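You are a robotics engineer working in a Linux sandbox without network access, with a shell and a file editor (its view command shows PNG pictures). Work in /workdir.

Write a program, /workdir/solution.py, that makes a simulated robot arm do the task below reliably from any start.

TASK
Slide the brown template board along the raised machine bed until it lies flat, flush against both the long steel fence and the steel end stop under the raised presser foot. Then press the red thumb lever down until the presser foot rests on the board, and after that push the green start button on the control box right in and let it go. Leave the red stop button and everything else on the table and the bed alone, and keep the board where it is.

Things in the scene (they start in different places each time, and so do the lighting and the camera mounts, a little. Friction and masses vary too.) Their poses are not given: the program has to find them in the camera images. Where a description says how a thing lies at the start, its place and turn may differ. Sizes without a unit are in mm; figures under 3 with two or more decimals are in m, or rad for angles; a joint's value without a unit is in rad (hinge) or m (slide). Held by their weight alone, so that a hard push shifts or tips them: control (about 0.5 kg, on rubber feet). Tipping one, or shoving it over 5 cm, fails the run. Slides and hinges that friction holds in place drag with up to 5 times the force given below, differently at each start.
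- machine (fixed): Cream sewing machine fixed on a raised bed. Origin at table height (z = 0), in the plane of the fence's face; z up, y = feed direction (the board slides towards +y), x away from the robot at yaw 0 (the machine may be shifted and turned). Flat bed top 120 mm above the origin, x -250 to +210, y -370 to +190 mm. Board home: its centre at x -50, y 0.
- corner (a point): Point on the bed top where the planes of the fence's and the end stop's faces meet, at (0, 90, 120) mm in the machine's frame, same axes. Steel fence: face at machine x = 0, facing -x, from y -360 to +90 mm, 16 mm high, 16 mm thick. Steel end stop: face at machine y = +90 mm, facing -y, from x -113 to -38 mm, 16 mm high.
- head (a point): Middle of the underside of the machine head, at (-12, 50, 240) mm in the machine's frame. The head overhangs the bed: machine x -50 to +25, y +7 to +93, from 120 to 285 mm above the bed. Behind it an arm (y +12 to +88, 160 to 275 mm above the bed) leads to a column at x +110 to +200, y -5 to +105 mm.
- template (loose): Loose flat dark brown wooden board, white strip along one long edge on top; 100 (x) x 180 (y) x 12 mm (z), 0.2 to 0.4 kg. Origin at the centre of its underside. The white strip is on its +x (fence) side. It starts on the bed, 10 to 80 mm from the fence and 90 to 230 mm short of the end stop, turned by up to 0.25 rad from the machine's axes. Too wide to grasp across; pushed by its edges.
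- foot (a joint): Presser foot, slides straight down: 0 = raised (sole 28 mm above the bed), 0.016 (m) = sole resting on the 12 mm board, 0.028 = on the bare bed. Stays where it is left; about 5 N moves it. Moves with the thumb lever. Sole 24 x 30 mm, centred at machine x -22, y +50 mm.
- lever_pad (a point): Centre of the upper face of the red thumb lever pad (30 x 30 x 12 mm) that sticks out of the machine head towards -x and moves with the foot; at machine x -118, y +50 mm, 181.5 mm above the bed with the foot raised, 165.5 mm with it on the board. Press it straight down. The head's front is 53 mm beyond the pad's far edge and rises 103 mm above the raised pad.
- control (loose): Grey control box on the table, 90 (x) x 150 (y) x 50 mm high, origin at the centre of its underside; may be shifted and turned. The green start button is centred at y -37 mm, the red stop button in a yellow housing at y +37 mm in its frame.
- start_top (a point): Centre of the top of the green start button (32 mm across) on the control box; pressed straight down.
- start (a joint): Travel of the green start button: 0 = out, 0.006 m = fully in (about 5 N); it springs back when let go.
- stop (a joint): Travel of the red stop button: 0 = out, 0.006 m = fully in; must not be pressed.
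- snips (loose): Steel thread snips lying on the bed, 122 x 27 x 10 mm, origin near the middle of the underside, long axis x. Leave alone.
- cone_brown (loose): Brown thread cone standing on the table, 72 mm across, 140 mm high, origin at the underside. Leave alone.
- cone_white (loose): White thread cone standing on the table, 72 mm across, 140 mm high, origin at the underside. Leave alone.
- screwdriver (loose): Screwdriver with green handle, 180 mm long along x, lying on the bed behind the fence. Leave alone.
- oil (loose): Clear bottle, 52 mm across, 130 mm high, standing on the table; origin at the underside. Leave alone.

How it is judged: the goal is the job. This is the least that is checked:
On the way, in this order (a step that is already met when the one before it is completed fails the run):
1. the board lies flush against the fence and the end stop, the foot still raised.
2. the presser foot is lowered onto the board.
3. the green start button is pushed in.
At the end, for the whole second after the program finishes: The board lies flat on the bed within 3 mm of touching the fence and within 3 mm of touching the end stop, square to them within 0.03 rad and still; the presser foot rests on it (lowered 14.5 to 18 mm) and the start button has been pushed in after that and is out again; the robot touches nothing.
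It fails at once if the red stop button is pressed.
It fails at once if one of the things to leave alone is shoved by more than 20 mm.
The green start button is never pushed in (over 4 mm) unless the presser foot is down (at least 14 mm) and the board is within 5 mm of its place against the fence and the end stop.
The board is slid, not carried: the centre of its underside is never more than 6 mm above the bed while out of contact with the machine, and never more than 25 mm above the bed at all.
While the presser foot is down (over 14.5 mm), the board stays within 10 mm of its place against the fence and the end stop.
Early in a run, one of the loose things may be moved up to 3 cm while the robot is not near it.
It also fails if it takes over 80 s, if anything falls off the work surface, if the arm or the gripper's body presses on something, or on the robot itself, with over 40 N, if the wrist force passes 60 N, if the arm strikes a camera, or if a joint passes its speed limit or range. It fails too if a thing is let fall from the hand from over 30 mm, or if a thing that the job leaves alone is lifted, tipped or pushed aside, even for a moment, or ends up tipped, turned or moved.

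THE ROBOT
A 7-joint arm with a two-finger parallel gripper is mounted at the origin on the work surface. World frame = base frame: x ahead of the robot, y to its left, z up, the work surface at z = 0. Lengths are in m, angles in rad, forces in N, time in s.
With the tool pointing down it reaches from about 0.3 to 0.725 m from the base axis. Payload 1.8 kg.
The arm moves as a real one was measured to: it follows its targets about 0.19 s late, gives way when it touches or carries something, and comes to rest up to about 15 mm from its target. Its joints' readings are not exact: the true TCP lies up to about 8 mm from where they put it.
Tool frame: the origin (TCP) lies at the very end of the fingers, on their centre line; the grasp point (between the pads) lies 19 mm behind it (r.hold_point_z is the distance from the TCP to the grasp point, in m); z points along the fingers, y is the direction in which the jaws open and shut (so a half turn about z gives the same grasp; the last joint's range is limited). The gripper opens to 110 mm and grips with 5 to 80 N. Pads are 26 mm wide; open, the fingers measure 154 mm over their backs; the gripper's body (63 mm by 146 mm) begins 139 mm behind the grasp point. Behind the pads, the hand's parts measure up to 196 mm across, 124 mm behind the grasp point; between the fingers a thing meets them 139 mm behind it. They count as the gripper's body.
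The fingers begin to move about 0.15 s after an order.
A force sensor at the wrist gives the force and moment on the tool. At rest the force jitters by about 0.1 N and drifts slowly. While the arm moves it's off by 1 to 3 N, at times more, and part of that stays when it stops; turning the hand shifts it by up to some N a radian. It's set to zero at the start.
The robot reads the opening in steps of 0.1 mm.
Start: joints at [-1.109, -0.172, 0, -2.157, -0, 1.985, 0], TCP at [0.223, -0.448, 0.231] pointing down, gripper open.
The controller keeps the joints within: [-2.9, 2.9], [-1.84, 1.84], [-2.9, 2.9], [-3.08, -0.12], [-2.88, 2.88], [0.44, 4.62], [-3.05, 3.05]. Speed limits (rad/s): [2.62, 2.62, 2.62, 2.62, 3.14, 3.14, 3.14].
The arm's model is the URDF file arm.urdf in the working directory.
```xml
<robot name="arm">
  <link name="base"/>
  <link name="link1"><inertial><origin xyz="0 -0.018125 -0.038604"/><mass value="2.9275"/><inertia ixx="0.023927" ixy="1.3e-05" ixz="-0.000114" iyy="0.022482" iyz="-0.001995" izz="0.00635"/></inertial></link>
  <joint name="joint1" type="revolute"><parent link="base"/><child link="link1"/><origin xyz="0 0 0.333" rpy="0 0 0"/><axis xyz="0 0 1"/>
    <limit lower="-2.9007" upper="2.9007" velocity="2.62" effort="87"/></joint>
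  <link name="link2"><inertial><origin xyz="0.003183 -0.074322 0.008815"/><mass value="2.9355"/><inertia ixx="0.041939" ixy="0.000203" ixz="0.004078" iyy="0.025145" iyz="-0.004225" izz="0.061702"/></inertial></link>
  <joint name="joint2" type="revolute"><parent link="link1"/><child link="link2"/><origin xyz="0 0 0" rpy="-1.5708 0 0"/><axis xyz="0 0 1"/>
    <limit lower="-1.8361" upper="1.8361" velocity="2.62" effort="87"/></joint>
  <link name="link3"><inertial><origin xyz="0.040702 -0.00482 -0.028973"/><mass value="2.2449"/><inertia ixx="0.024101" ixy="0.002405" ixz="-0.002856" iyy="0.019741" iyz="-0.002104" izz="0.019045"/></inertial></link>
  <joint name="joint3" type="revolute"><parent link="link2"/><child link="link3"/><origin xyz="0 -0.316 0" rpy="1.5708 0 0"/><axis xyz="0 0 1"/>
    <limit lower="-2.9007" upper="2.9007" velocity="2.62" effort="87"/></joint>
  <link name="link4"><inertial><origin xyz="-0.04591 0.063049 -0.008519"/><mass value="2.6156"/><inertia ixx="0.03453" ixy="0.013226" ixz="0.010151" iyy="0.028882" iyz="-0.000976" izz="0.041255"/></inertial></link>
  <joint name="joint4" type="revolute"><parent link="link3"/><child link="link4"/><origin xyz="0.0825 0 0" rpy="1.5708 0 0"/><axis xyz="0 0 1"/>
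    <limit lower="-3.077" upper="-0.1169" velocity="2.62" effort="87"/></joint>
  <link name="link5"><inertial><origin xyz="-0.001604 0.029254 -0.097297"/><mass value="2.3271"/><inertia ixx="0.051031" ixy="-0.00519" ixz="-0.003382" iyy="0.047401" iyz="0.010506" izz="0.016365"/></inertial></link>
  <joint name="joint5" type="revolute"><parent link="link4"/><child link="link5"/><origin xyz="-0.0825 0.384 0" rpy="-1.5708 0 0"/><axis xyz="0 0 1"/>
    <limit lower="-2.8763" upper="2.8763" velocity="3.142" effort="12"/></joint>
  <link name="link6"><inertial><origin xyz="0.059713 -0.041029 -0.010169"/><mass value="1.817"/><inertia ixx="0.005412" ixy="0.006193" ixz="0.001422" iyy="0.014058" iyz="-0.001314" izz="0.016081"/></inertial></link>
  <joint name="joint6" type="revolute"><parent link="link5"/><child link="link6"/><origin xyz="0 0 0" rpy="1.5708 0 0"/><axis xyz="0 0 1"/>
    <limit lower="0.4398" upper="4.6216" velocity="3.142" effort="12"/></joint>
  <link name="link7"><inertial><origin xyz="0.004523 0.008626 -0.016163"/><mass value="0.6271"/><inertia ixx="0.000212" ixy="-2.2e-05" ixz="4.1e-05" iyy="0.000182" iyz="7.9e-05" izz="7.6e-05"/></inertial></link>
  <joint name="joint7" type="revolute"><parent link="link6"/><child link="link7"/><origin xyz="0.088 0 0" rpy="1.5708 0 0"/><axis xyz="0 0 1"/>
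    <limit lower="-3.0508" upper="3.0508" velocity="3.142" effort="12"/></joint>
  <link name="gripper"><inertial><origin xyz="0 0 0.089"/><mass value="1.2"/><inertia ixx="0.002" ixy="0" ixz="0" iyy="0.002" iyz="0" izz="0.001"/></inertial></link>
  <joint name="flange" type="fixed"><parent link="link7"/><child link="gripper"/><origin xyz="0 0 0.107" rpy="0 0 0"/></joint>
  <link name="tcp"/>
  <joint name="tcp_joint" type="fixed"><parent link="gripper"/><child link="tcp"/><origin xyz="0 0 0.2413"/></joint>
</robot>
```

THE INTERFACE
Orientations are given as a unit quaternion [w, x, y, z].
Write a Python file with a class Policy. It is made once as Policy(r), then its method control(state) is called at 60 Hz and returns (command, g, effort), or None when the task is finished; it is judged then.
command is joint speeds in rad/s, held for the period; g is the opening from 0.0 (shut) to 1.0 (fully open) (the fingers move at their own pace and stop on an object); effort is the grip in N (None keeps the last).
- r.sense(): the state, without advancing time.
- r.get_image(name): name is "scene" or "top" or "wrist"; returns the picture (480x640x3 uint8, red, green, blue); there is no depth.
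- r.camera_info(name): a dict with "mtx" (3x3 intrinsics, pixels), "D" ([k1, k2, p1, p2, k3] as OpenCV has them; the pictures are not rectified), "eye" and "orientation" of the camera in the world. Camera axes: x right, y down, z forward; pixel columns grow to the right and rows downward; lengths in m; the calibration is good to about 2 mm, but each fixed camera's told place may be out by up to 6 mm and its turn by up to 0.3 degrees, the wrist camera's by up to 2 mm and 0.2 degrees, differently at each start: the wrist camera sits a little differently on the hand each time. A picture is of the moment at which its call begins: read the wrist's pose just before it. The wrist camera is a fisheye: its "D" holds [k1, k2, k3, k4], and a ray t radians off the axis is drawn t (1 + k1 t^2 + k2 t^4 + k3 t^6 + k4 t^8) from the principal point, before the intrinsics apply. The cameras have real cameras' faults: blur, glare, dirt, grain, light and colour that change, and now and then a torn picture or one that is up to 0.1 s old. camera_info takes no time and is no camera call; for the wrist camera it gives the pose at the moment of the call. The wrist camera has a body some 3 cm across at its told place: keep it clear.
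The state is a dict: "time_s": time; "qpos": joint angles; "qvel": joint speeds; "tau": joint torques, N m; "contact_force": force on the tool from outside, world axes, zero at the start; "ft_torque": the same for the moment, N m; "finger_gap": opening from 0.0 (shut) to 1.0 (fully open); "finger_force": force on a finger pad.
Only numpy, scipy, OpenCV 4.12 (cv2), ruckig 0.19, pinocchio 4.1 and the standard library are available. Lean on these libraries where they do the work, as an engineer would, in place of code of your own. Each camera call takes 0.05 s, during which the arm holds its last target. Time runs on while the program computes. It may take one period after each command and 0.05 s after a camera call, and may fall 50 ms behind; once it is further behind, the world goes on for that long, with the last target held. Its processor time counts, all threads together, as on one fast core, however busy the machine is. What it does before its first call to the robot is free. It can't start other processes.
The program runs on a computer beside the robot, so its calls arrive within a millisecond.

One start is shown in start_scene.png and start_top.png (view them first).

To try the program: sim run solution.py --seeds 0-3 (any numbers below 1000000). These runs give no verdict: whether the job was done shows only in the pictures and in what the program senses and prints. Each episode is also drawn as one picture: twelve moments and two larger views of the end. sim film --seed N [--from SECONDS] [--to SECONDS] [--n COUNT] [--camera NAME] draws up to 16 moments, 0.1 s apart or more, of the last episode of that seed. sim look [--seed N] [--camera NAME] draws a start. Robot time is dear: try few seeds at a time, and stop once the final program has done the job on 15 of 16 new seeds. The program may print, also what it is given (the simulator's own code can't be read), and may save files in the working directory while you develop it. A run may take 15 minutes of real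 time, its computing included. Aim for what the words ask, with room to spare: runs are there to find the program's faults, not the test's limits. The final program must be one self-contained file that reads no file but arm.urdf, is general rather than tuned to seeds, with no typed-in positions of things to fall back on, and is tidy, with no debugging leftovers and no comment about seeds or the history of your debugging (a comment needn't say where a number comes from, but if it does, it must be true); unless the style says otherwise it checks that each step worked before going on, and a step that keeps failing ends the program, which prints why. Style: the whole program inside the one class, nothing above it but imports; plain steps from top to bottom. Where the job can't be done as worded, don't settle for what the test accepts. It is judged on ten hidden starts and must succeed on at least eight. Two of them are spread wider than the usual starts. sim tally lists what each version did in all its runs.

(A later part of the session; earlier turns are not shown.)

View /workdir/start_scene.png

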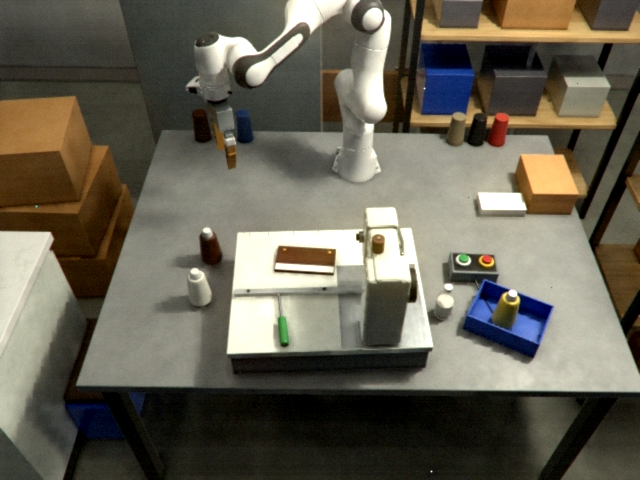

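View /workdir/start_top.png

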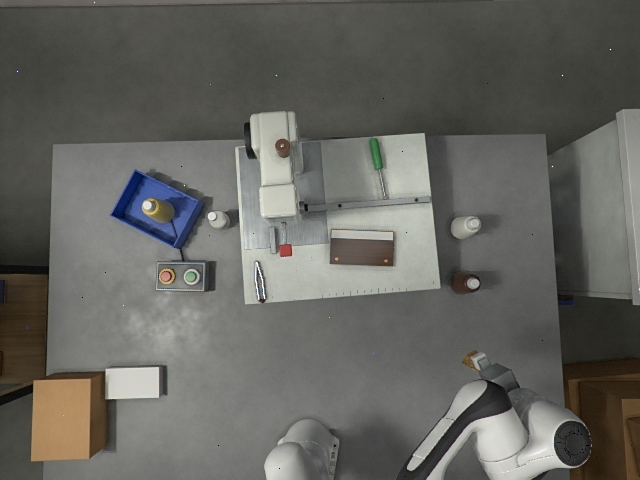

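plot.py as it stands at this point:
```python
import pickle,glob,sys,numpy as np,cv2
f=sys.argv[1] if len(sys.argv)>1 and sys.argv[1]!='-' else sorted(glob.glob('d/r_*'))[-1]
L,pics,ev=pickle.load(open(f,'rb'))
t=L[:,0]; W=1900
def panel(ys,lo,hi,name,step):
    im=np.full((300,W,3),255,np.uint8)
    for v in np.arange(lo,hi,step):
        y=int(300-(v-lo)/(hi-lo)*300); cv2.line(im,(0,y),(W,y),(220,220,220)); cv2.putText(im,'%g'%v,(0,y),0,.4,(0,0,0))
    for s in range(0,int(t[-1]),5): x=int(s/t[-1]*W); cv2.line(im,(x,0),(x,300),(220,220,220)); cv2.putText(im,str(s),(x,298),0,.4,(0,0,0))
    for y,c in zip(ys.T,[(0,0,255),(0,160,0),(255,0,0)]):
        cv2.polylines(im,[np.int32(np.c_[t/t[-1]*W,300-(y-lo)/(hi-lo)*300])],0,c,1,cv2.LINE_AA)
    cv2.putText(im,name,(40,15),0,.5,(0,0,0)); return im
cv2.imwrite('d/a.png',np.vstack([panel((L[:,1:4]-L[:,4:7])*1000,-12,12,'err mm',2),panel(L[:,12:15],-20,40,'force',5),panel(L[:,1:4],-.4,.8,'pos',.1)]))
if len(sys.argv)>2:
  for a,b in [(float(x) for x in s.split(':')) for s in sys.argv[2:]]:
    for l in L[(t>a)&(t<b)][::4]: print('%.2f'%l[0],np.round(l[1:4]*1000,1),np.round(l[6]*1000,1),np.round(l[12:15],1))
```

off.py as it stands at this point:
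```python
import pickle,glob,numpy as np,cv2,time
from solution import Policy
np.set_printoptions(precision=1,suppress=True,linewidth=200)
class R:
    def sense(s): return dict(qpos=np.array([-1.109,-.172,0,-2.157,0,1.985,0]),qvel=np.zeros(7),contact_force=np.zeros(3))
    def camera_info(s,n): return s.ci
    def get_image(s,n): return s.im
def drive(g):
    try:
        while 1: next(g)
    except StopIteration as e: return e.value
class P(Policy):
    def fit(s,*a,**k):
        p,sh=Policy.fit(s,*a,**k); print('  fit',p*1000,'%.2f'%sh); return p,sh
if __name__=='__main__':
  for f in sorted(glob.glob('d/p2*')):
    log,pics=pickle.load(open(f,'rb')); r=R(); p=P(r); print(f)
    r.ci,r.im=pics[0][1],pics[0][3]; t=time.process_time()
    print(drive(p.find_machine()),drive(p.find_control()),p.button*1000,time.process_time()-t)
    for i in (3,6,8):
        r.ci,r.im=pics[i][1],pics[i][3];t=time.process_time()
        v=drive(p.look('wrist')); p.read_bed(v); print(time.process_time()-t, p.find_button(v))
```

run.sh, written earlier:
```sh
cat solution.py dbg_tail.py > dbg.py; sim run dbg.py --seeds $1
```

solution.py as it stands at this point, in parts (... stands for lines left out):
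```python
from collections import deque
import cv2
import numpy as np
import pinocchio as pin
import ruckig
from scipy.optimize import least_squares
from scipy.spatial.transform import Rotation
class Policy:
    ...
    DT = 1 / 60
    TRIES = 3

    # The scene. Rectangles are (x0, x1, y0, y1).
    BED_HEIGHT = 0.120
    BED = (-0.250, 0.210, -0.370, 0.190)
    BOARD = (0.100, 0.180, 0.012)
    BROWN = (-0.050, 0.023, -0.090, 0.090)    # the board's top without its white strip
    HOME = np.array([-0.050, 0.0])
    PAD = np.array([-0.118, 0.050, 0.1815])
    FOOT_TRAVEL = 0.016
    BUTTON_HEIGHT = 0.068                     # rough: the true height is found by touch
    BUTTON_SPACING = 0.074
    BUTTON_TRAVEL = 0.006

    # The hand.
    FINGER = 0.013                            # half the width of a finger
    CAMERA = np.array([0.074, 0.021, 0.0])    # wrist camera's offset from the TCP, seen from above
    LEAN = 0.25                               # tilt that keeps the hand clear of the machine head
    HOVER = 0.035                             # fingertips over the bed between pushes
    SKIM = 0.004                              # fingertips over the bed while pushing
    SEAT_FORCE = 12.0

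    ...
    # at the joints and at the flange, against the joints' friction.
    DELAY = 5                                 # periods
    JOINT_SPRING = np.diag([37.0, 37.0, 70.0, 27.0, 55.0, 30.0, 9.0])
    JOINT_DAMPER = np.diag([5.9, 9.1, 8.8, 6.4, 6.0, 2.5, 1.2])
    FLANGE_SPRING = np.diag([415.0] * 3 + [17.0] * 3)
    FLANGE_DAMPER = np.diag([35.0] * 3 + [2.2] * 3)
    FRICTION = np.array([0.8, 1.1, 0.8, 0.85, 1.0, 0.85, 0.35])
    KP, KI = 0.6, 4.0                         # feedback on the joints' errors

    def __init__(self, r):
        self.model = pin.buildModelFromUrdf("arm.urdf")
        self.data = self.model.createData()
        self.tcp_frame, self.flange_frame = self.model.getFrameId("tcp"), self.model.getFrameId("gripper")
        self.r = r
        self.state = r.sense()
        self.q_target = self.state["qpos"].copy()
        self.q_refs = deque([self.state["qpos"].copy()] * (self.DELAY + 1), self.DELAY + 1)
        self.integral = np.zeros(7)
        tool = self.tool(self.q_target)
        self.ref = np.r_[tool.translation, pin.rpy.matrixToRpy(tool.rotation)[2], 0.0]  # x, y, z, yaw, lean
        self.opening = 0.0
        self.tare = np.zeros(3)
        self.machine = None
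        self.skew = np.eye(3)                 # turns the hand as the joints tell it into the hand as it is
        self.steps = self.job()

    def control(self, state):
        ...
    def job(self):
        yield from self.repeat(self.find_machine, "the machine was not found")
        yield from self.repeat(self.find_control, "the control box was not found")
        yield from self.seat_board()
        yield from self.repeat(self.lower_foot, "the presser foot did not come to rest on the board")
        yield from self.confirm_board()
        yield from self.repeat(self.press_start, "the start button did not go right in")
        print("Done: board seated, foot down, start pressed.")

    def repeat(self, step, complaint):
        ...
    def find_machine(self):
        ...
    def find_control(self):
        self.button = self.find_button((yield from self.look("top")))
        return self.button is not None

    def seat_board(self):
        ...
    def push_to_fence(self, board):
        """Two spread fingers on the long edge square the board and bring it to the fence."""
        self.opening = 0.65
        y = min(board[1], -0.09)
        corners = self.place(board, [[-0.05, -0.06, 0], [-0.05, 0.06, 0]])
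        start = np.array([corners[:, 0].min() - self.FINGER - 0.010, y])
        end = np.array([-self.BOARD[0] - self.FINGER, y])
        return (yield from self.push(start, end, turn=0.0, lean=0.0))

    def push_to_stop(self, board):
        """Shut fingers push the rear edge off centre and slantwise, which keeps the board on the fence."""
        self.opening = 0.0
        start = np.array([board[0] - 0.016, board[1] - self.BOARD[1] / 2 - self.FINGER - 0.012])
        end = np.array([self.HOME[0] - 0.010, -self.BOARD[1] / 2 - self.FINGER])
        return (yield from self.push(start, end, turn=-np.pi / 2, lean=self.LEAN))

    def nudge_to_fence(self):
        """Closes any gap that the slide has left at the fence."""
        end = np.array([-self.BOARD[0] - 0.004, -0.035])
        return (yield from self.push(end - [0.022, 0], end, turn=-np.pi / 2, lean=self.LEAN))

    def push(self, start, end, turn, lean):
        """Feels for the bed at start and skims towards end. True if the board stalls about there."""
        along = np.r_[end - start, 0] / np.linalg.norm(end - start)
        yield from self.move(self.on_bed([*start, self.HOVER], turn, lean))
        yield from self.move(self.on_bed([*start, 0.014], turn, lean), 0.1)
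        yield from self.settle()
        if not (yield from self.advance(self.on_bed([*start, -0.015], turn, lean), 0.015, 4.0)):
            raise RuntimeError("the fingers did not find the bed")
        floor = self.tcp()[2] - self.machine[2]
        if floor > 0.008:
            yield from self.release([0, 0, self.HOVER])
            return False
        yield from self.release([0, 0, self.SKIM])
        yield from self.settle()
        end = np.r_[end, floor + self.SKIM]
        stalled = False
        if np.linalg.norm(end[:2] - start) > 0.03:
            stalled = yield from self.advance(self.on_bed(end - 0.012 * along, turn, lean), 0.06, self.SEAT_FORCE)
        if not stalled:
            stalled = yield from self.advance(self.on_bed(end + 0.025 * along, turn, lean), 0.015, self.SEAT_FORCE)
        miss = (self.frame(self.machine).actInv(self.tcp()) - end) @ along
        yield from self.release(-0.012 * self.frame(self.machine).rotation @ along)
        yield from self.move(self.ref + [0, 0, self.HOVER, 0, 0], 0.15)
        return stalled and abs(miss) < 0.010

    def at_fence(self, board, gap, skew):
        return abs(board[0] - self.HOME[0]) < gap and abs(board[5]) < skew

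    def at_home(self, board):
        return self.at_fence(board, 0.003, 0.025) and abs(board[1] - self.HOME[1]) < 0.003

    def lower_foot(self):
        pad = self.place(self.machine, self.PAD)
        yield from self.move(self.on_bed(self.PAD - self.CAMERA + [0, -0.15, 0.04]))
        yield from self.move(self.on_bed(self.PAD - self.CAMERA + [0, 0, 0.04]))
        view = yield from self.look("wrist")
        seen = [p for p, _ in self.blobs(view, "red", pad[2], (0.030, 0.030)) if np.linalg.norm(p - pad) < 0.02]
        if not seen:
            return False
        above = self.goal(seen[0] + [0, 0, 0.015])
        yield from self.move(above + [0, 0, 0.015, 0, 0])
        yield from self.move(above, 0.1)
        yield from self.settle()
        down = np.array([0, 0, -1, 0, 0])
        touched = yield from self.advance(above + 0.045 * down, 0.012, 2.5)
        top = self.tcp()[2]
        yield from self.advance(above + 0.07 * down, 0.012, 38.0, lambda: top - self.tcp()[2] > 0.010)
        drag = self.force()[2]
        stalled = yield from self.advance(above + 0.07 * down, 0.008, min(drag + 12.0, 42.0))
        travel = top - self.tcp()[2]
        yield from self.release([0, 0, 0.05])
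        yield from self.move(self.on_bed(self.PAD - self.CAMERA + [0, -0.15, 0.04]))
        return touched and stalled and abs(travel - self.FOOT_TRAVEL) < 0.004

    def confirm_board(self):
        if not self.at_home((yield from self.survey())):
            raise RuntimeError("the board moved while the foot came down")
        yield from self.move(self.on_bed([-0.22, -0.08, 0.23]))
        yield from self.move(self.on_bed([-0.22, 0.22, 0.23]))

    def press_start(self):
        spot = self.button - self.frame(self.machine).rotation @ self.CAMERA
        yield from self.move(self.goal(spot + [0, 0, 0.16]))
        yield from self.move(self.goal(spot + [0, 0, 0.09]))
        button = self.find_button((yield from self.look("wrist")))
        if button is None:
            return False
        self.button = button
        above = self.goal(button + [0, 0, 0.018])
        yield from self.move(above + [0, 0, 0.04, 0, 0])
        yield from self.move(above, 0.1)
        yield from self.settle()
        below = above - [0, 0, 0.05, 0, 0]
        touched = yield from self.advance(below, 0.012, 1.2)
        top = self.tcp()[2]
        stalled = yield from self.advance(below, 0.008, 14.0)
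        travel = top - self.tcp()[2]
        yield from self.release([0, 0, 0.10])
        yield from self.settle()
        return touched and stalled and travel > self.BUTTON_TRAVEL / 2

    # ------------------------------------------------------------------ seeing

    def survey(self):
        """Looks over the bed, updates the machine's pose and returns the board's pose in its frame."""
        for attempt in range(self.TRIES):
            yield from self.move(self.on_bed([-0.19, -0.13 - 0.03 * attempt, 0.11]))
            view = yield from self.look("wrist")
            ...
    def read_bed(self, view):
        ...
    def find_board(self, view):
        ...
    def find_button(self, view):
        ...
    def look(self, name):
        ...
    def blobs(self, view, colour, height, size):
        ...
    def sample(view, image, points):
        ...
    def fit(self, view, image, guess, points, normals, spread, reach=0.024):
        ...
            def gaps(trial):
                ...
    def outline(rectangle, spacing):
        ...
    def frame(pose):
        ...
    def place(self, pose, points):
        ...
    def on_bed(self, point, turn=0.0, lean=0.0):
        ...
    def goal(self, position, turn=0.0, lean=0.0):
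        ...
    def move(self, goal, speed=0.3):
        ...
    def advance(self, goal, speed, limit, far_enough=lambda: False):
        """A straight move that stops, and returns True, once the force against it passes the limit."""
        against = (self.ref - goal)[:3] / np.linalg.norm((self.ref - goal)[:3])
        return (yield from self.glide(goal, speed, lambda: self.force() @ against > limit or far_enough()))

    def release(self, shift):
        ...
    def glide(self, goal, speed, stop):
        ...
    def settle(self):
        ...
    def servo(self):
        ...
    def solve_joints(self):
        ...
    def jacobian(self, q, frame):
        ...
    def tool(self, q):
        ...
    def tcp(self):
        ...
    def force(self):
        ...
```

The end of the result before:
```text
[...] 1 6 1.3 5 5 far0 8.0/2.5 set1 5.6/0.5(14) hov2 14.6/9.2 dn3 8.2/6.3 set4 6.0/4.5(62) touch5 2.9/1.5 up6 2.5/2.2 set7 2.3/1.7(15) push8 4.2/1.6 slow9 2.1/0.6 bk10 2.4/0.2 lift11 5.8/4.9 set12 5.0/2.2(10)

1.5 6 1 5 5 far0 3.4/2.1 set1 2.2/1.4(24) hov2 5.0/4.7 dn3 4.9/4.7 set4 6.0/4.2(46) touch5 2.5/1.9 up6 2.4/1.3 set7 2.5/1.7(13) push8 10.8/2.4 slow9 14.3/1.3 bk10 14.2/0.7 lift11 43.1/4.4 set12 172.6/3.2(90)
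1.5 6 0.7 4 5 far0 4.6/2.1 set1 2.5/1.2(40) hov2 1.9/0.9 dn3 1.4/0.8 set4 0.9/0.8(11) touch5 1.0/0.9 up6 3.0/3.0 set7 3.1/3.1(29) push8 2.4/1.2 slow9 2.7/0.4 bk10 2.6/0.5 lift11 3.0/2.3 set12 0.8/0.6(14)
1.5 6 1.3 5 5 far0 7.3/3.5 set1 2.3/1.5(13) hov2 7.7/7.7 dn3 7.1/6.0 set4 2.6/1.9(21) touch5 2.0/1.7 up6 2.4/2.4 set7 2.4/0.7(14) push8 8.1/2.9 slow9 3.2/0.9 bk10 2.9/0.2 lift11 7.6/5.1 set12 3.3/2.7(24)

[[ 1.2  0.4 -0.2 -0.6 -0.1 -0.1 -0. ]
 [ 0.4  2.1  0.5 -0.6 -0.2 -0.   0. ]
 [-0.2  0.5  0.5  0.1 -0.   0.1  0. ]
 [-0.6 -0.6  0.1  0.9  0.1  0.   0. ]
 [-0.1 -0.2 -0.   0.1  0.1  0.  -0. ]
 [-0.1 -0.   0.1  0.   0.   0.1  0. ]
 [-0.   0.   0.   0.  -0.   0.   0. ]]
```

```bash
cd /workdir; python3 - <<'E'
s=open('solution.py').read()
s=s.replace("KP, KI = 0.6, 4.0 ","KP, KI = 0.6, 3.0 ")
s=s.replace("BUTTON_HEIGHT = 0.068 ","BUTTON_HEIGHT = 0.074 ")
s=s.replace("FINGER = 0.013                            # half the width of a finger","FINGER = 0.011                            # half the width of a fingertip")
a=s.index("    def lower_foot(self):"); b=s.index("    # ------------------------------------------------------------------ seeing")
s=s[:a]+'''    def lower_foot(self):
        """Presses the lever until it stalls, well above its own drag. True if it went down by the foot's travel."""
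        pad = self.place(self.machine, self.PAD)
        yield from self.move(self.on_bed(self.PAD - self.CAMERA + [0, 0, 0.04]))
        view = yield from self.look("wrist")
        seen = [p for p, _ in self.blobs(view, "red", pad[2], (0.030, 0.030)) if np.linalg.norm(p - pad) < 0.02]
        if not seen:
            return False
        yield from self.move(self.goal(seen[0] + [0, 0, 0.015]), 0.15)
        yield from self.settle()
        below = self.goal(seen[0] - [0, 0, 0.07])
        yield from self.advance(below, 0.015, 3.5)
        self.pad_top = max(self.pad_top, self.tcp()[2])
        yield from self.advance(below, 0.012, 38.0, lambda: self.pad_top - self.tcp()[2] > 0.010)
        stalled = yield from self.advance(below, 0.010, min(self.force()[2] + 10.0, 42.0))
        travel = self.pad_top - self.tcp()[2]
        yield from self.release([0, 0, 0.04])
        return stalled and abs(travel - self.FOOT_TRAVEL) < 0.004

    def confirm_board(self):
        yield from self.move(self.on_bed([-0.19, -0.06, 0.21]))
        if not self.at_home((yield from self.survey())):
            raise RuntimeError("the board moved while the foot came down")

    def go_round_lever(self):
        yield from self.move(self.on_bed([-0.23, -0.08, 0.23]))
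        yield from self.move(self.on_bed([-0.23, 0.20, 0.23]))

    def press_start(self):
        """Presses the green button until it stalls. True if it gave way first, as the box itself would not."""
        spot = self.button - self.frame(self.machine).rotation @ self.CAMERA
        yield from self.move(self.goal(spot + [0, 0, 0.11]))
        button = self.find_button((yield from self.look("wrist")))
        if button is None:
            return False
        self.button = button
        yield from self.move(self.goal(button + [0, 0, 0.06]))
        yield from self.move(self.goal(button + [0, 0, 0.015]), 0.15)
        yield from self.settle()
        stalled = yield from self.advance(self.goal(button - [0, 0, 0.04]), 0.012, 14.0)
        travel = self.last_free[2] - self.tcp()[2]
        bottom = self.tcp()[2]
        yield from self.release([0, 0, 0.08])
        yield from self.settle()
        return stalled and travel > self.BUTTON_TRAVEL / 2 and bottom > button[2] - 0.02

'''+s[b:]
s=s.replace('''        yield from self.confirm_board()
''','''        yield from self.confirm_board()
        yield from self.go_round_lever()
''')
s=s.replace('''        yield from self.seat_board()
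''','''        yield from self.seat_board()
        yield from self.move(self.on_bed([-0.20, -0.08, 0.22]))
''')
s=s.replace('''        return (yield from self.glide(goal, speed, lambda: self.force() @ against > limit or far_enough()))
''','''        self.last_free = self.tcp()

        def stop():
            load = self.force() @ against
            if load < 1.2:
                self.last_free = self.tcp()
            return load > limit or far_enough()

        return (yield from self.glide(goal, speed, stop))
''')
s=s.replace('''        self.machine = None
''','''        self.machine = self.button = self.last_free = None
        self.pad_top = 0.0
''')
s=s.replace("self.on_bed([*start, 0.014], turn, lean), 0.1)","self.on_bed([*start, 0.016], turn, lean), 0.1)")
s=s.replace("turn, lean), 0.015, 4.0)","turn, lean), 0.02, 3.5)")
s=s.replace("end = np.array([-self.BOARD[0] - 0.004, -0.035])","end = np.array([-self.BOARD[0] - 0.001, -0.035])")
s=s.replace("corners[:, 0].min() - self.FINGER - 0.010","corners[:, 0].min() - self.FINGER - 0.012")
s=s.replace("self.FINGER - 0.012])\n        end = np.array([self.HOME","self.FINGER - 0.014])\n        end = np.array([self.HOME")
s=s.replace("        self.integral = np.zeros(7)\n","        self.integral, self.free_integral = np.zeros(7), np.zeros(7)\n")
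open('solution.py','w').write(s)
E
sh run.sh 2; python3 plot.py
```

View /workdir/d/a.png

```text
seed 2: ran (53.0 s, 0.32 s of it while the program computed)
  peaks (forces smoothed over 0.04 s; joint_speed as a share of its limit): {'wrist_N': 24.0, 'joint_speed': 0.56}
  printed:
      0.3 fit [689.9  68.4 120.    0.   -0.  -66.1] 0.90
      0.7 button [527.8 413.1  74. ]
      3.0 fit [682.7  64.8 121.2  -8.4  -8.2 -37.1] 0.69
      3.0 fit [-101.8 -132.6   -0.     0.    -0.  -221.8] 0.69
      5.8   adv lim 3.5 True [-186.8 -132.9    1.4] [-1.2  0.1  3.8]
      7.6   adv lim 12.0 False [-122.3 -132.3    5.5] [-0.  -0.2  0.3]
      9.4   adv lim 12.0 True [-110.1 -132.9    5.7] [-12.2   0.3   5. ]
     12.3 fit [685.4  60.1 120.6  -0.4   1.8 -66.5] 0.69
     12.3 fit [ -49.9 -124.2   -0.     0.    -0.     0.6] 0.68
     15.9   adv lim 3.5 True [ -66.  -239.6    2.1] [-2.   0.8  4.2]
     18.8   adv lim 12.0 False [ -61.  -112.1    5.9] [-0.2  0.2  0.1]
     20.7   adv lim 12.0 True [-60.7 -98.2   6.2] [ -3.  -11.8   0.4]
     24.8   adv lim 3.5 True [-124.4  -34.6    1.7] [-3.7  0.1  7.7]
     27.7   adv lim 12.0 True [-101.2  -35.3    5.6] [-12.2   0.9   6.8]
     31.0 fit [685.3  60.1 121.1   1.   -2.  -65.9] 0.69
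     31.0 fit [-49.7   2.1  -0.    0.   -0.    0.4] 0.70
     36.3   adv lim 3.5 True [-118.6   51.1  183.3] [-1.1 -0.   3.8]
     37.4   adv lim 38.0 True [-118.2   51.3  173.2] [-4.5 -0.2 11.7]
     38.4   adv lim 21.7 True [-117.9   51.4  166.1] [-9.  -1.8 21.8]
     41.6 fit [685.1  60.3 120.4  -1.5   0.3 -65.7] 0.62
     41.6 fit [-49.8   1.9  -0.    0.   -0.    0.9] 0.71
     45.6 button [526.  412.2  74. ]
     50.3   adv lim 14.0 True [-181.7  341.2  -52.6] [-3.2 -1.7 14.1]
    Done: board seated, foot down, start pressed.
    d/r_1799223402506.pkl
seed 2 drawn, picture: /workdir/pics/film_6_2.png
1 run
```

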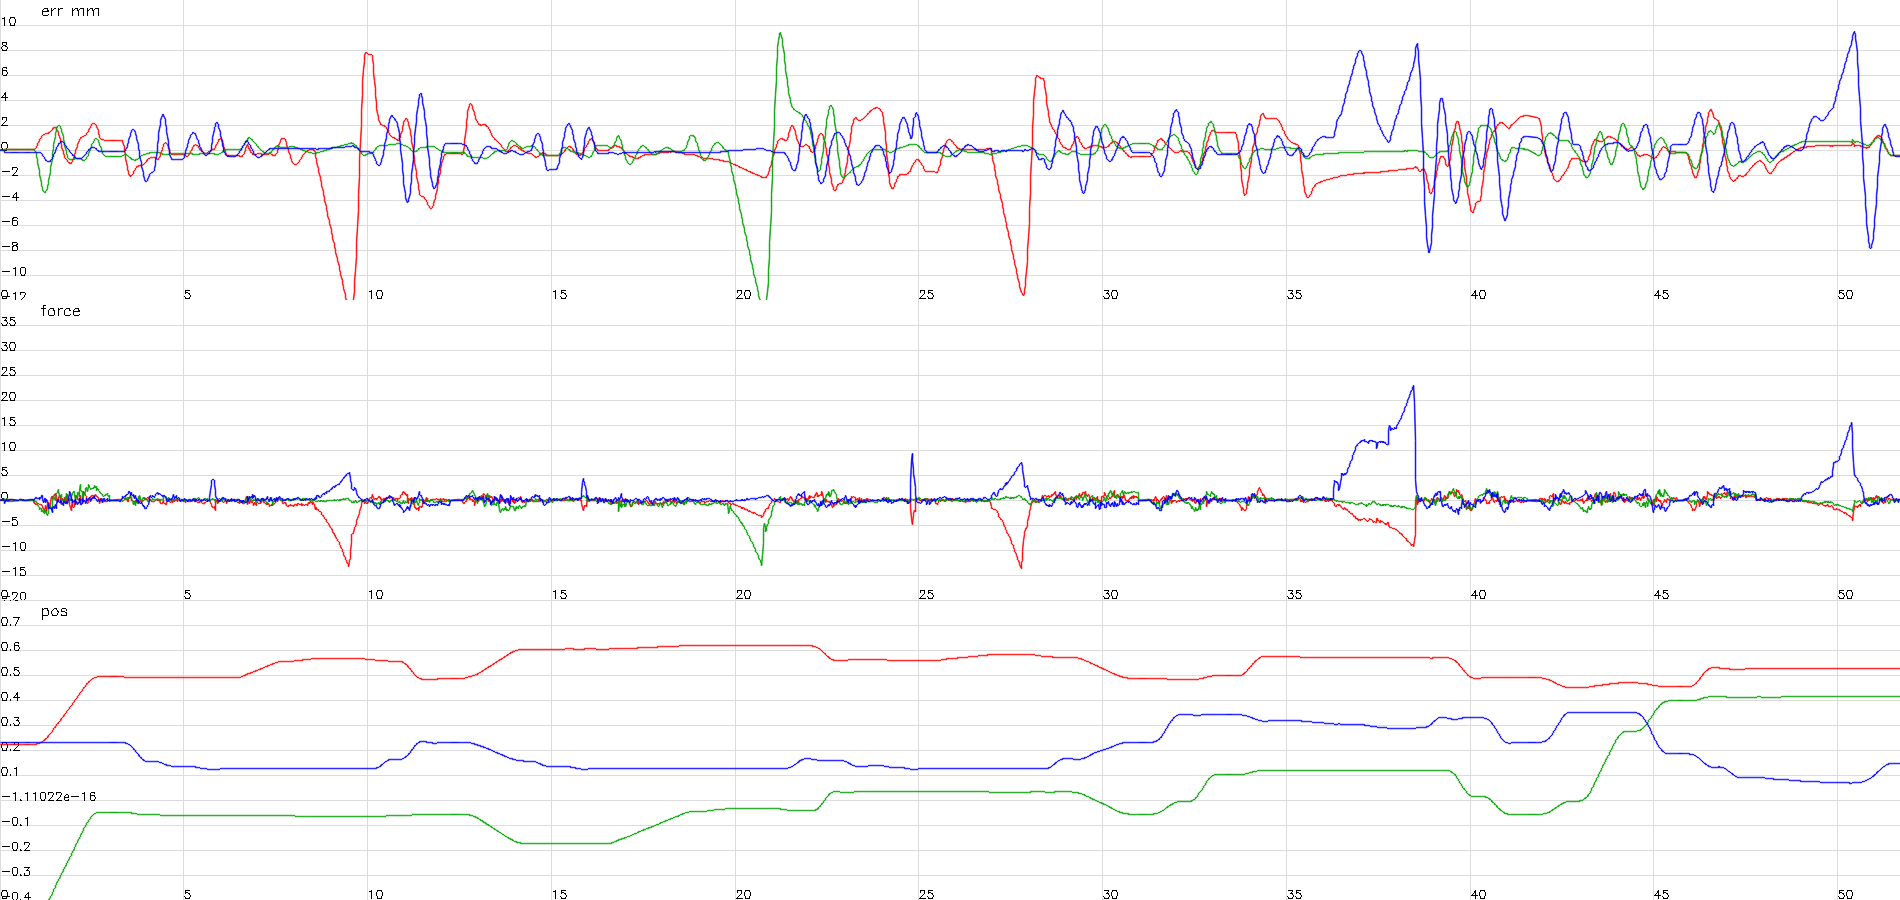

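```bash
cd /workdir; cat > ov.py <<'E'
from off import *
import pinocchio as pin,sys
def load(f):
    L,pics,ev=pickle.load(open(f,'rb')); return L,pics
class Q(Policy):
    def fit(s,view,image,guess,points,normals,*a,**k):
        p,sh=Policy.fit(s,view,image,guess,points,normals,*a,**k)
        off=np.arange(-.008,.008,.00025)
        pr=s.sample(view,image,s.place(p,points[:,None]+off[:,None]*normals[:,None])); st=pr[:,:-12]-pr[:,12:]; e=off[6+st.argmax(1)]*1000
        txt=''
        for n in ([-1,0,0],[1,0,0],[0,-1,0],[0,1,0]):
            k=(normals==n).all(1); txt+=' | %.1f (%.2f)'%(np.median(e[k]),(abs(e[k])<2).mean())
        print('  fit',p*1000,'%.2f'%sh,txt); s.last=p
        return p,sh
    def find_board(s,view):
        s.v=view; return Policy.find_board(s,view)
def replay(f):
    L,pics=load(f); r=R(); p=Q(r); out=[]
    for name,t,ci,im,mach in pics:
        r.ci,r.im=ci,im; p.tcp=lambda:L[np.searchsorted(L[:,0],t)-1,1:4]
        if name=='top':
            if mach is None: drive(p.find_machine())
            continue
        loc=p.frame(p.machine).actInv(p.tcp())
        if abs(loc[2]-.11)>.03 or loc[1]>0: continue
        v=drive(p.look('wrist')); b=p.read_bed(v); out.append((p.v,b))
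    return p,out
if __name__=='__main__':
    rows=[]
    for f in sorted(glob.glob('d/r_*'))[-int(sys.argv[1]):]:
        print(f); p,out=replay(f); v,b=out[-2]
        res=.0007
        grid=np.moveaxis(np.mgrid[.23:-.27:-res,.21:-.39:-res,0:.0001],0,-1)[:,:,0]
        im=np.exp(p.sample(v,v['image'],grid))-8; im=np.uint8(np.clip(im*220/np.percentile(im,90),0,255))[...,::-1].copy()
        for x0,x1,y0,y1 in (p.BED,(-.1,0,-.09,.09)):
            for x in np.linspace(x0,x1,9):
                for y in np.linspace(y0,y1,9):
                    if x in(x0,x1) or y in (y0,y1): cv2.drawMarker(im,(round((.21-y)/res),round((.23-x)/res)),(0,255,0),0,5)
        rows.append(im)
    cv2.imwrite('d/a.png',np.hstack(rows[-2:]))
E
python3 ov.py 2
```

View /workdir/d/a.png

```text
d/r_1799223110226.pkl
  fit [654.3 -16.9 120.    0.    0.   71.5] 0.78  | -0.5 (1.00) | -1.7 (0.56) | -1.2 (0.86) | -1.4 (0.86)
  fit [656.8 -27.9 120.9 -10.4  -3.3 102.2] 0.67  | 0.0 (0.80) | 0.3 (0.60) | 0.0 (0.98) | 0.0 (0.44)
  fit [-115.5 -168.2   -0.     0.    -0.   -39.3] 0.60  | -0.5 (1.00) | -2.6 (0.27) | -0.7 (1.00) | -2.5 (0.35)
  fit [660.1 -32.9 121.6   1.3  -0.8  71. ] 0.69  | 0.0 (0.71) | 0.0 (0.65) | -0.2 (0.98) | 0.0 (0.56)
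  fit [ -48.9 -166.4   -0.     0.    -0.     5.2] 0.55  | -0.5 (1.00) | -3.0 (0.11) | -2.5 (0.24) | -0.5 (1.00)
  fit [659.8 -32.5 120.9  -1.3   1.7  71.8] 0.70  | 0.0 (0.76) | 0.3 (0.62) | 0.0 (0.98) | 0.0 (0.60)
  fit [-49.    0.5  -0.    0.   -0.   -4.1] 0.67  | -0.5 (1.00) | -3.5 (0.11) | 0.0 (1.00) | -0.2 (1.00)
  fit [660.  -32.8 121.1   0.   -1.1  71.3] 0.62  | 0.0 (0.76) | 0.0 (0.62) | 0.0 (1.00) | 0.0 (0.27)
  fit [-48.8   1.   -0.    0.   -0.   -3.3] 0.66  | -0.5 (1.00) | -3.4 (0.07) | 0.3 (1.00) | -0.2 (0.94)
d/r_1799223402506.pkl
  fit [689.9  68.5 120.    0.   -0.  -66.2] 0.88  | 0.0 (1.00) | 0.5 (0.67) | 0.3 (1.00) | 0.0 (1.00)
  fit [682.7  64.6 121.   -8.2  -8.  -37.1] 0.66  | 0.0 (0.82) | 0.3 (0.58) | 0.0 (0.98) | -0.7 (0.49)
  fit [-101.8 -132.5   -0.     0.    -0.  -223. ] 0.69  | -0.5 (1.00) | -3.0 (0.14) | -0.5 (1.00) | -0.7 (1.00)
  fit [685.4  60.2 120.6  -0.8   1.4 -66.7] 0.67  | 0.3 (0.78) | 0.0 (0.60) | 0.0 (0.98) | -0.5 (0.42)
  fit [ -49.7 -124.2   -0.     0.    -0.     3.7] 0.67  | -0.2 (1.00) | -3.2 (0.11) | -0.7 (1.00) | -1.2 (0.94)
  fit [685.4  60.1 121.1   1.3  -1.5 -65.9] 0.68  | 0.0 (0.80) | 0.0 (0.62) | 0.0 (0.98) | -0.2 (0.42)
  fit [-49.7   2.   -0.    0.   -0.    1.9] 0.66  | -0.5 (0.95) | -4.1 (0.14) | 0.0 (1.00) | 0.3 (0.82)
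  fit [685.1  59.7 120.5  -0.7   0.5 -66.5] 0.62  | 0.0 (0.78) | 0.3 (0.58) | 0.0 (0.98) | -0.5 (0.29)
  fit [-49.6   1.6  -0.   -0.   -0.   -2.1] 0.70  | -0.5 (0.95) | -4.0 (0.16) | -0.2 (1.00) | -0.7 (0.76)
```

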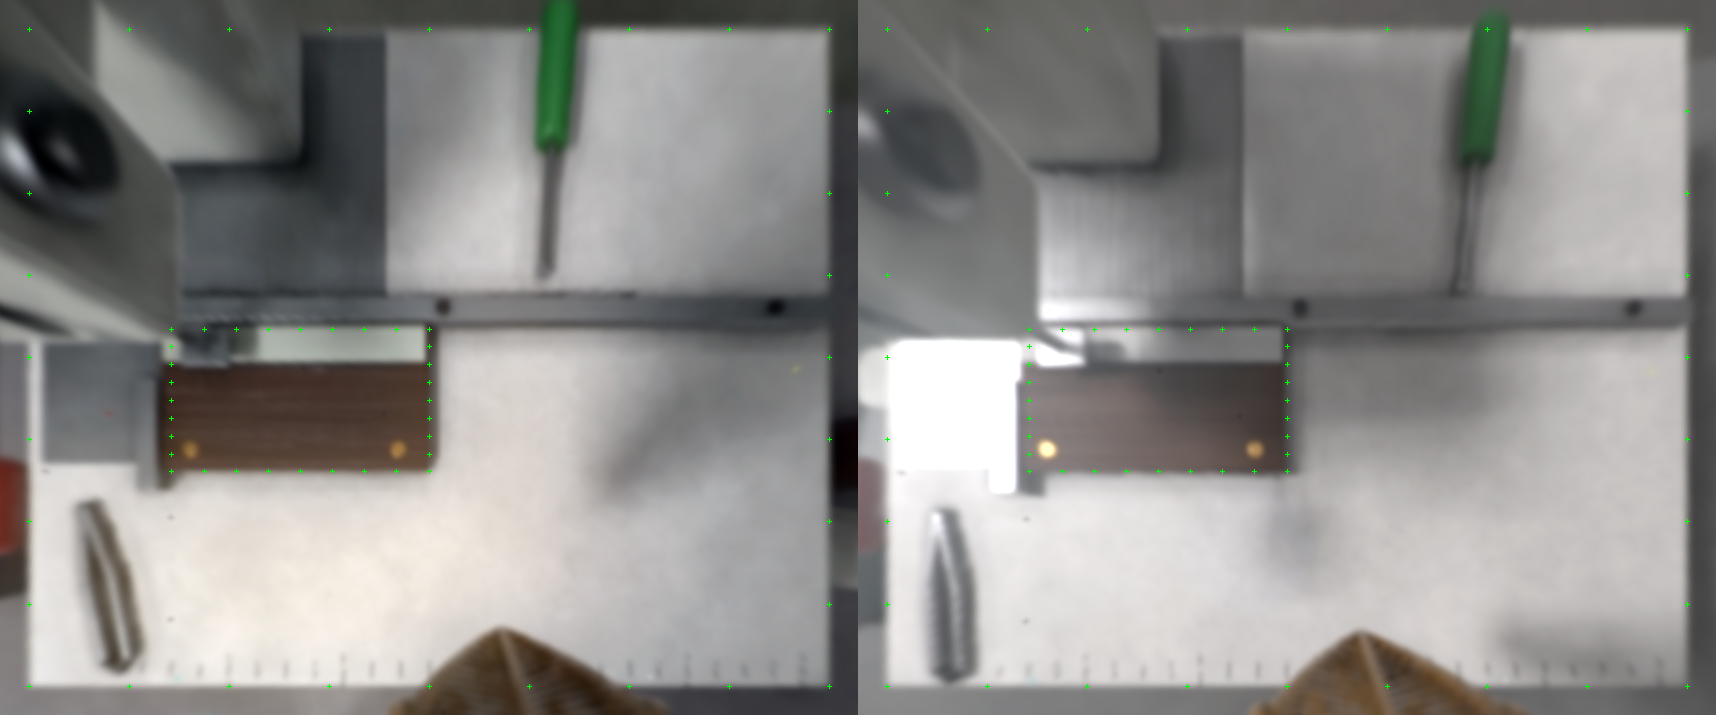

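```bash
cd /workdir; python3 - <<'E'
s=open('solution.py').read()
s=s.replace("BROWN = (-0.050, 0.023, -0.090, 0.090)    # the board's top without its white strip","BROWN = (-0.0495, 0.0205, -0.0895, 0.0895)  # the part of the board's top that looks brown")
s=s.replace('''        return abs(board[0] - self.HOME[0]) < gap and abs(board[5]) < skew
''','''        return -gap < board[0] - self.HOME[0] < 0.006 and abs(board[5]) < skew
''')
s=s.replace("abs(board[1] - self.HOME[1]) < 0.003","-0.003 < board[1] - self.HOME[1] < 0.006")
s=s.replace('''        self.button = self.find_button((yield from self.look("top")))
        return self.button is not None
''','''        for camera in ("top", "scene"):
            self.button = self.find_button((yield from self.look(camera)))
            if self.button is not None:
                return True
        return False
''')
open('solution.py','w').write(s)
E
python3 - <<'E'
from off import *
for f in sorted(glob.glob('d/p2*')):
    log,pics=pickle.load(open(f,'rb')); r=R(); p=P(r)
    r.ci,r.im=pics[2][1],pics[2][3]; v=drive(p.look('scene')); b=p.find_button(v); print(None if b is None else b*1000)
E
sh run.sh 3-6
```

```text
[524.3 421.   74. ]
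[492.5 440.   74. ]
[485.9 285.3  74. ]
seed 3: ran (54.55 s, 0.33 s of it while the program computed)
  peaks (forces smoothed over 0.04 s; joint_speed as a share of its limit): {'wrist_N': 23.94, 'joint_speed': 0.58}
  printed:
      0.3 fit [656.6 111.9 120.    0.    0.  -71.8] 0.85
      0.7 button [484.2 439.3  74. ]
      3.1 fit [657.  115.8 122.7  -4.2  -7.2 -42.5] 0.71
      3.1 fit [-113.7 -210.6   -0.     0.    -0.  -141.7] 1.00
      6.0   adv lim 3.5 True [-194.5 -210.7    0.1] [-1.   0.3  4.1]
      8.0   adv lim 12.0 False [-122.3 -210.6    4.1] [0.1 0.  0. ]
      9.6   adv lim 12.0 True [-112.5 -210.8    4.3] [-12.2  -0.4   5.1]
     12.5 fit [659.8 110.5 121.9  -1.2   0.2 -71. ] 0.70
     12.5 fit [ -50.  -206.4   -0.     0.    -0.    -3.5] 0.98
     16.3   adv lim 3.5 True [ -65.4 -321.4    1. ] [-1.4  0.4  3.5]
     20.6   adv lim 12.0 False [ -60.4 -112.3    5.1] [0.2 0.1 0.1]
     22.4   adv lim 12.0 True [-59.6 -99.4   5.1] [ -2.1 -11.9   1.6]
     26.6   adv lim 3.5 True [-124.   -35.     0.6] [-2.9 -1.   7.2]
     29.4   adv lim 12.0 True [-103.1  -35.     4.4] [-12.2   1.    6.3]
     32.6 fit [659.9 110.3 122.    0.3  -0.2 -71.8] 0.72
     32.6 fit [-50.1   1.4   0.    0.    0.   10.1] 0.97
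     38.0   adv lim 3.5 True [-118.6   50.2  182. ] [-0.8 -0.3  3.8]
     39.1   adv lim 38.0 True [-118.3   50.4  171.8] [-3.9 -1.  11.5]
     40.2   adv lim 21.5 True [-118.    50.5  164.7] [-8.5 -2.5 21.8]
     43.0 fit [659.9 110.1 121.8   0.6  -0.2 -72.3] 0.64
     43.0 fit [-50.3   1.6   0.    0.    0.   14.2] 0.89
     47.1 button [489.5 444.9  74. ]
     51.9   adv lim 14.0 True [-193.5  322.4  -53.7] [-3.2 -1.9 14.3]
    Done: board seated, foot down, start pressed.
    d/r_1799223552394.pkl
seed 4: ran (52.11 s, 0.38 s of it while the program computed)
  peaks (forces smoothed over 0.04 s; joint_speed as a share of its limit): {'wrist_N': 23.71, 'joint_speed': 0.55}
  printed:
      0.3 fit [598.7  10.4 120.    0.    0.  -52.8] 0.55
      0.7 button [446.7 324.1  74. ]
      2.8 fit [601.4  11.  119.4  -7.5  -5.3 -14.3] 0.69
      2.8 fit [ -96.4 -127.4   -0.     0.    -0.   -20.8] 1.00
      5.4   adv lim 3.5 True [-170.3 -127.7    2.7] [-1.3  0.4  4. ]
      7.0   adv lim 12.0 False [-122.6 -127.3    6.4] [0.1 0.2 0.2]
      8.7   adv lim 12.0 True [-111.1 -127.4    6.7] [-12.2  -0.4   4.7]
     11.6 fit [605.4   4.2 119.3  -0.7  -1.4 -52.5] 0.67
     11.6 fit [ -48.8 -126.8   -0.     0.    -0.    -4.3] 1.00
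     15.1   adv lim 3.5 True [ -64.9 -241.7    3.6] [-1.9  0.6  4.3]
     18.1   adv lim 12.0 False [ -60.5 -112.1    7.5] [-0.4 -0.2  0.3]
     19.9   adv lim 12.0 True [-60.1 -98.    7.6] [ -2.  -11.9   0.2]
     24.3   adv lim 3.5 True [-124.5  -34.8    3.5] [-2.   0.1  4.7]
     27.0   adv lim 12.0 True [-102.1  -34.7    7.3] [-12.3   0.6   7.2]
     30.2 fit [605.3   4.  119.2   0.7  -0.3 -53.5] 0.70
     30.2 fit [-48.8   1.5  -0.    0.   -0.   -0.8] 0.97
     35.4   adv lim 3.5 True [-117.7   50.7  184.6] [-0.7 -0.2  3.5]
     36.6   adv lim 38.0 True [-117.4   50.7  174.3] [-3.4  0.1 11.5]
     37.7   adv lim 21.5 True [-117.3   50.8  167.4] [-6.5 -0.6 21.9]
     40.6 fit [605.2   4.4 118.7  -1.1   1.7 -52.4] 0.63
     40.6 fit [-48.9   0.8  -0.   -0.   -0.   -1.3] 0.93
     44.6 button [453.9 325.4  74. ]
     49.4   adv lim 14.0 True [-167.6  313.4  -51.6] [-2.4 -1.7 14.3]
    Done: board seated, foot down, start pressed.
    d/r_1799223551295.pkl
seed 5: ran (52.63 s, 0.33 s of it while the program computed)
  peaks (forces smoothed over 0.04 s; joint_speed as a share of its limit): {'wrist_N': 23.71, 'joint_speed': 0.52}
  printed:
      0.3 fit [653.4   2.7 120.    0.    0.   25.6] 0.73
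      0.7 button [449.4 355.6  74. ]
      2.7 fit [654.9  -1.  119.9 -11.1  -5.1  59.5] 0.69
      2.7 fit [-108.9 -124.7   -0.     0.    -0.   -92.7] 1.00
      5.4   adv lim 3.5 True [-187.2 -125.     1.9] [-1.2  0.3  3.6]
      7.3   adv lim 12.0 False [-122.4 -124.8    5.9] [-0.1  0.1  0.1]
      9.0   adv lim 12.0 True [-112.6 -124.5    6. ] [-12.2  -1.5   4.5]
     11.8 fit [658.8  -6.3 120.3  -0.1   0.1  25.5] 0.67
     11.8 fit [ -49.1 -121.8   -0.     0.    -0.    -2.2] 1.00
     15.4   adv lim 3.5 True [ -65.3 -237.1    2.7] [-2.   0.5  4.3]
     18.2   adv lim 12.0 False [ -60.5 -112.3    6.6] [-0.2  0.2 -0.1]
     20.2   adv lim 12.0 True [-60.  -98.    6.8] [ -0.7 -12.2  -0.5]
     24.8   adv lim 3.5 True [-124.5  -34.1    2.5] [-1.3  0.4  3.5]
     27.5   adv lim 12.0 True [-103.5  -34.5    6.4] [-12.2  -1.1   6.8]
     30.7 fit [658.9  -6.1 120.2  -0.6   1.1  25. ] 0.69
     30.7 fit [-49.3   0.7   0.    0.    0.    3.9] 0.94
     36.1   adv lim 3.5 True [-118.4   50.3  183.3] [-0.9 -0.2  3.7]
     37.2   adv lim 38.0 True [-118.1   50.4  173.2] [-3.7 -0.5 11.5]
     38.3   adv lim 21.5 True [-117.8   50.4  166.1] [-7.7 -0.6 21.6]
     41.2 fit [658.9  -6.  120.3  -0.3   0.3  26.2] 0.62
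     41.2 fit [-49.1   0.5   0.    0.    0.    2.8] 0.88
     45.2 button [454.3 357.8  74. ]
     50.0   adv lim 14.0 True [-194.6  369.8  -52.8] [-2.4 -2.1 14.1]
    Done: board seated, foot down, start pressed.
    d/r_1799223551259.pkl
seed 6: ran (54.24 s, 0.34 s of it while the program computed)
  peaks (forces smoothed over 0.04 s; joint_speed as a share of its limit): {'wrist_N': 19.5, 'joint_speed': 0.56}
  printed:
      0.3 fit [574.3  40.  120.    0.   -0.  -14.4] 0.89
      0.7 button [381.7 353.4  74. ]
      2.8 fit [575.6  41.6 122.3  -6.9  -5.3  13.7] 0.70
      2.8 fit [-105.2 -195.8   -0.     0.    -0.   -92.1] 0.93
      5.7   adv lim 3.5 True [-183.4 -195.9   -0.3] [-0.9  0.7  4.3]
      7.5   adv lim 12.0 False [-122.2 -195.8    3.7] [ 0.1 -0.2 -0.4]
      9.2   adv lim 12.0 True [-111.3 -195.7    3.7] [-12.2  -1.3   4.8]
     12.0 fit [578.7  36.5 122.4   1.4  -0.8 -14.4] 0.69
     12.0 fit [ -49.5 -193.4   -0.     0.    -0.     1.1] 0.97
     15.7   adv lim 3.5 True [ -65.3 -308.5    0.7] [-1.5  0.8  3.6]
     19.8   adv lim 12.0 False [ -60.5 -112.1    4.5] [-0.1 -0.  -0.2]
     21.6   adv lim 12.0 True [-60.2 -98.1   4.7] [ -1.4 -12.1  -0.1]
     26.1   adv lim 3.5 True [-124.   -35.3    0.6] [-2.4  0.2  4.7]
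     28.8   adv lim 12.0 True [-100.8  -35.2    4.3] [-12.1  -1.    7.3]
     32.0 fit [578.6  36.5 122.1  -1.   -0.2 -14.5] 0.70
     32.0 fit [-49.4   1.3  -0.    0.    0.   -4.2] 0.90
     37.5   adv lim 3.5 True [-115.1   52.6  181.5] [-1.  -0.5  3.5]
     38.4   adv lim 38.0 True [-114.9   52.6  171.5] [-2.4 -0.7  7.3]
     39.5   adv lim 17.3 True [-114.5   52.7  164.6] [-7.1 -1.2 17.4]
     42.7 fit [578.8  36.9 122.2  -0.9   1.2 -14.2] 0.64
     42.7 fit [-49.5   0.9  -0.   -0.   -0.   -0.4] 0.87
     46.8 button [389.5 359.2  74. ]
     51.6   adv lim 14.0 True [-193.3  320.3  -55.2] [-2.1 -1.5 14.4]
    Done: board seated, foot down, start pressed.
    d/r_1799223551871.pkl
seed 3 drawn, picture: /workdir/pics/film_10_3.png
seed 4 drawn, picture: /workdir/pics/film_10_4.png
seed 5 drawn, picture: /workdir/pics/film_10_5.png
seed 6 drawn, picture: /workdir/pics/film_10_6.png
4 run
```

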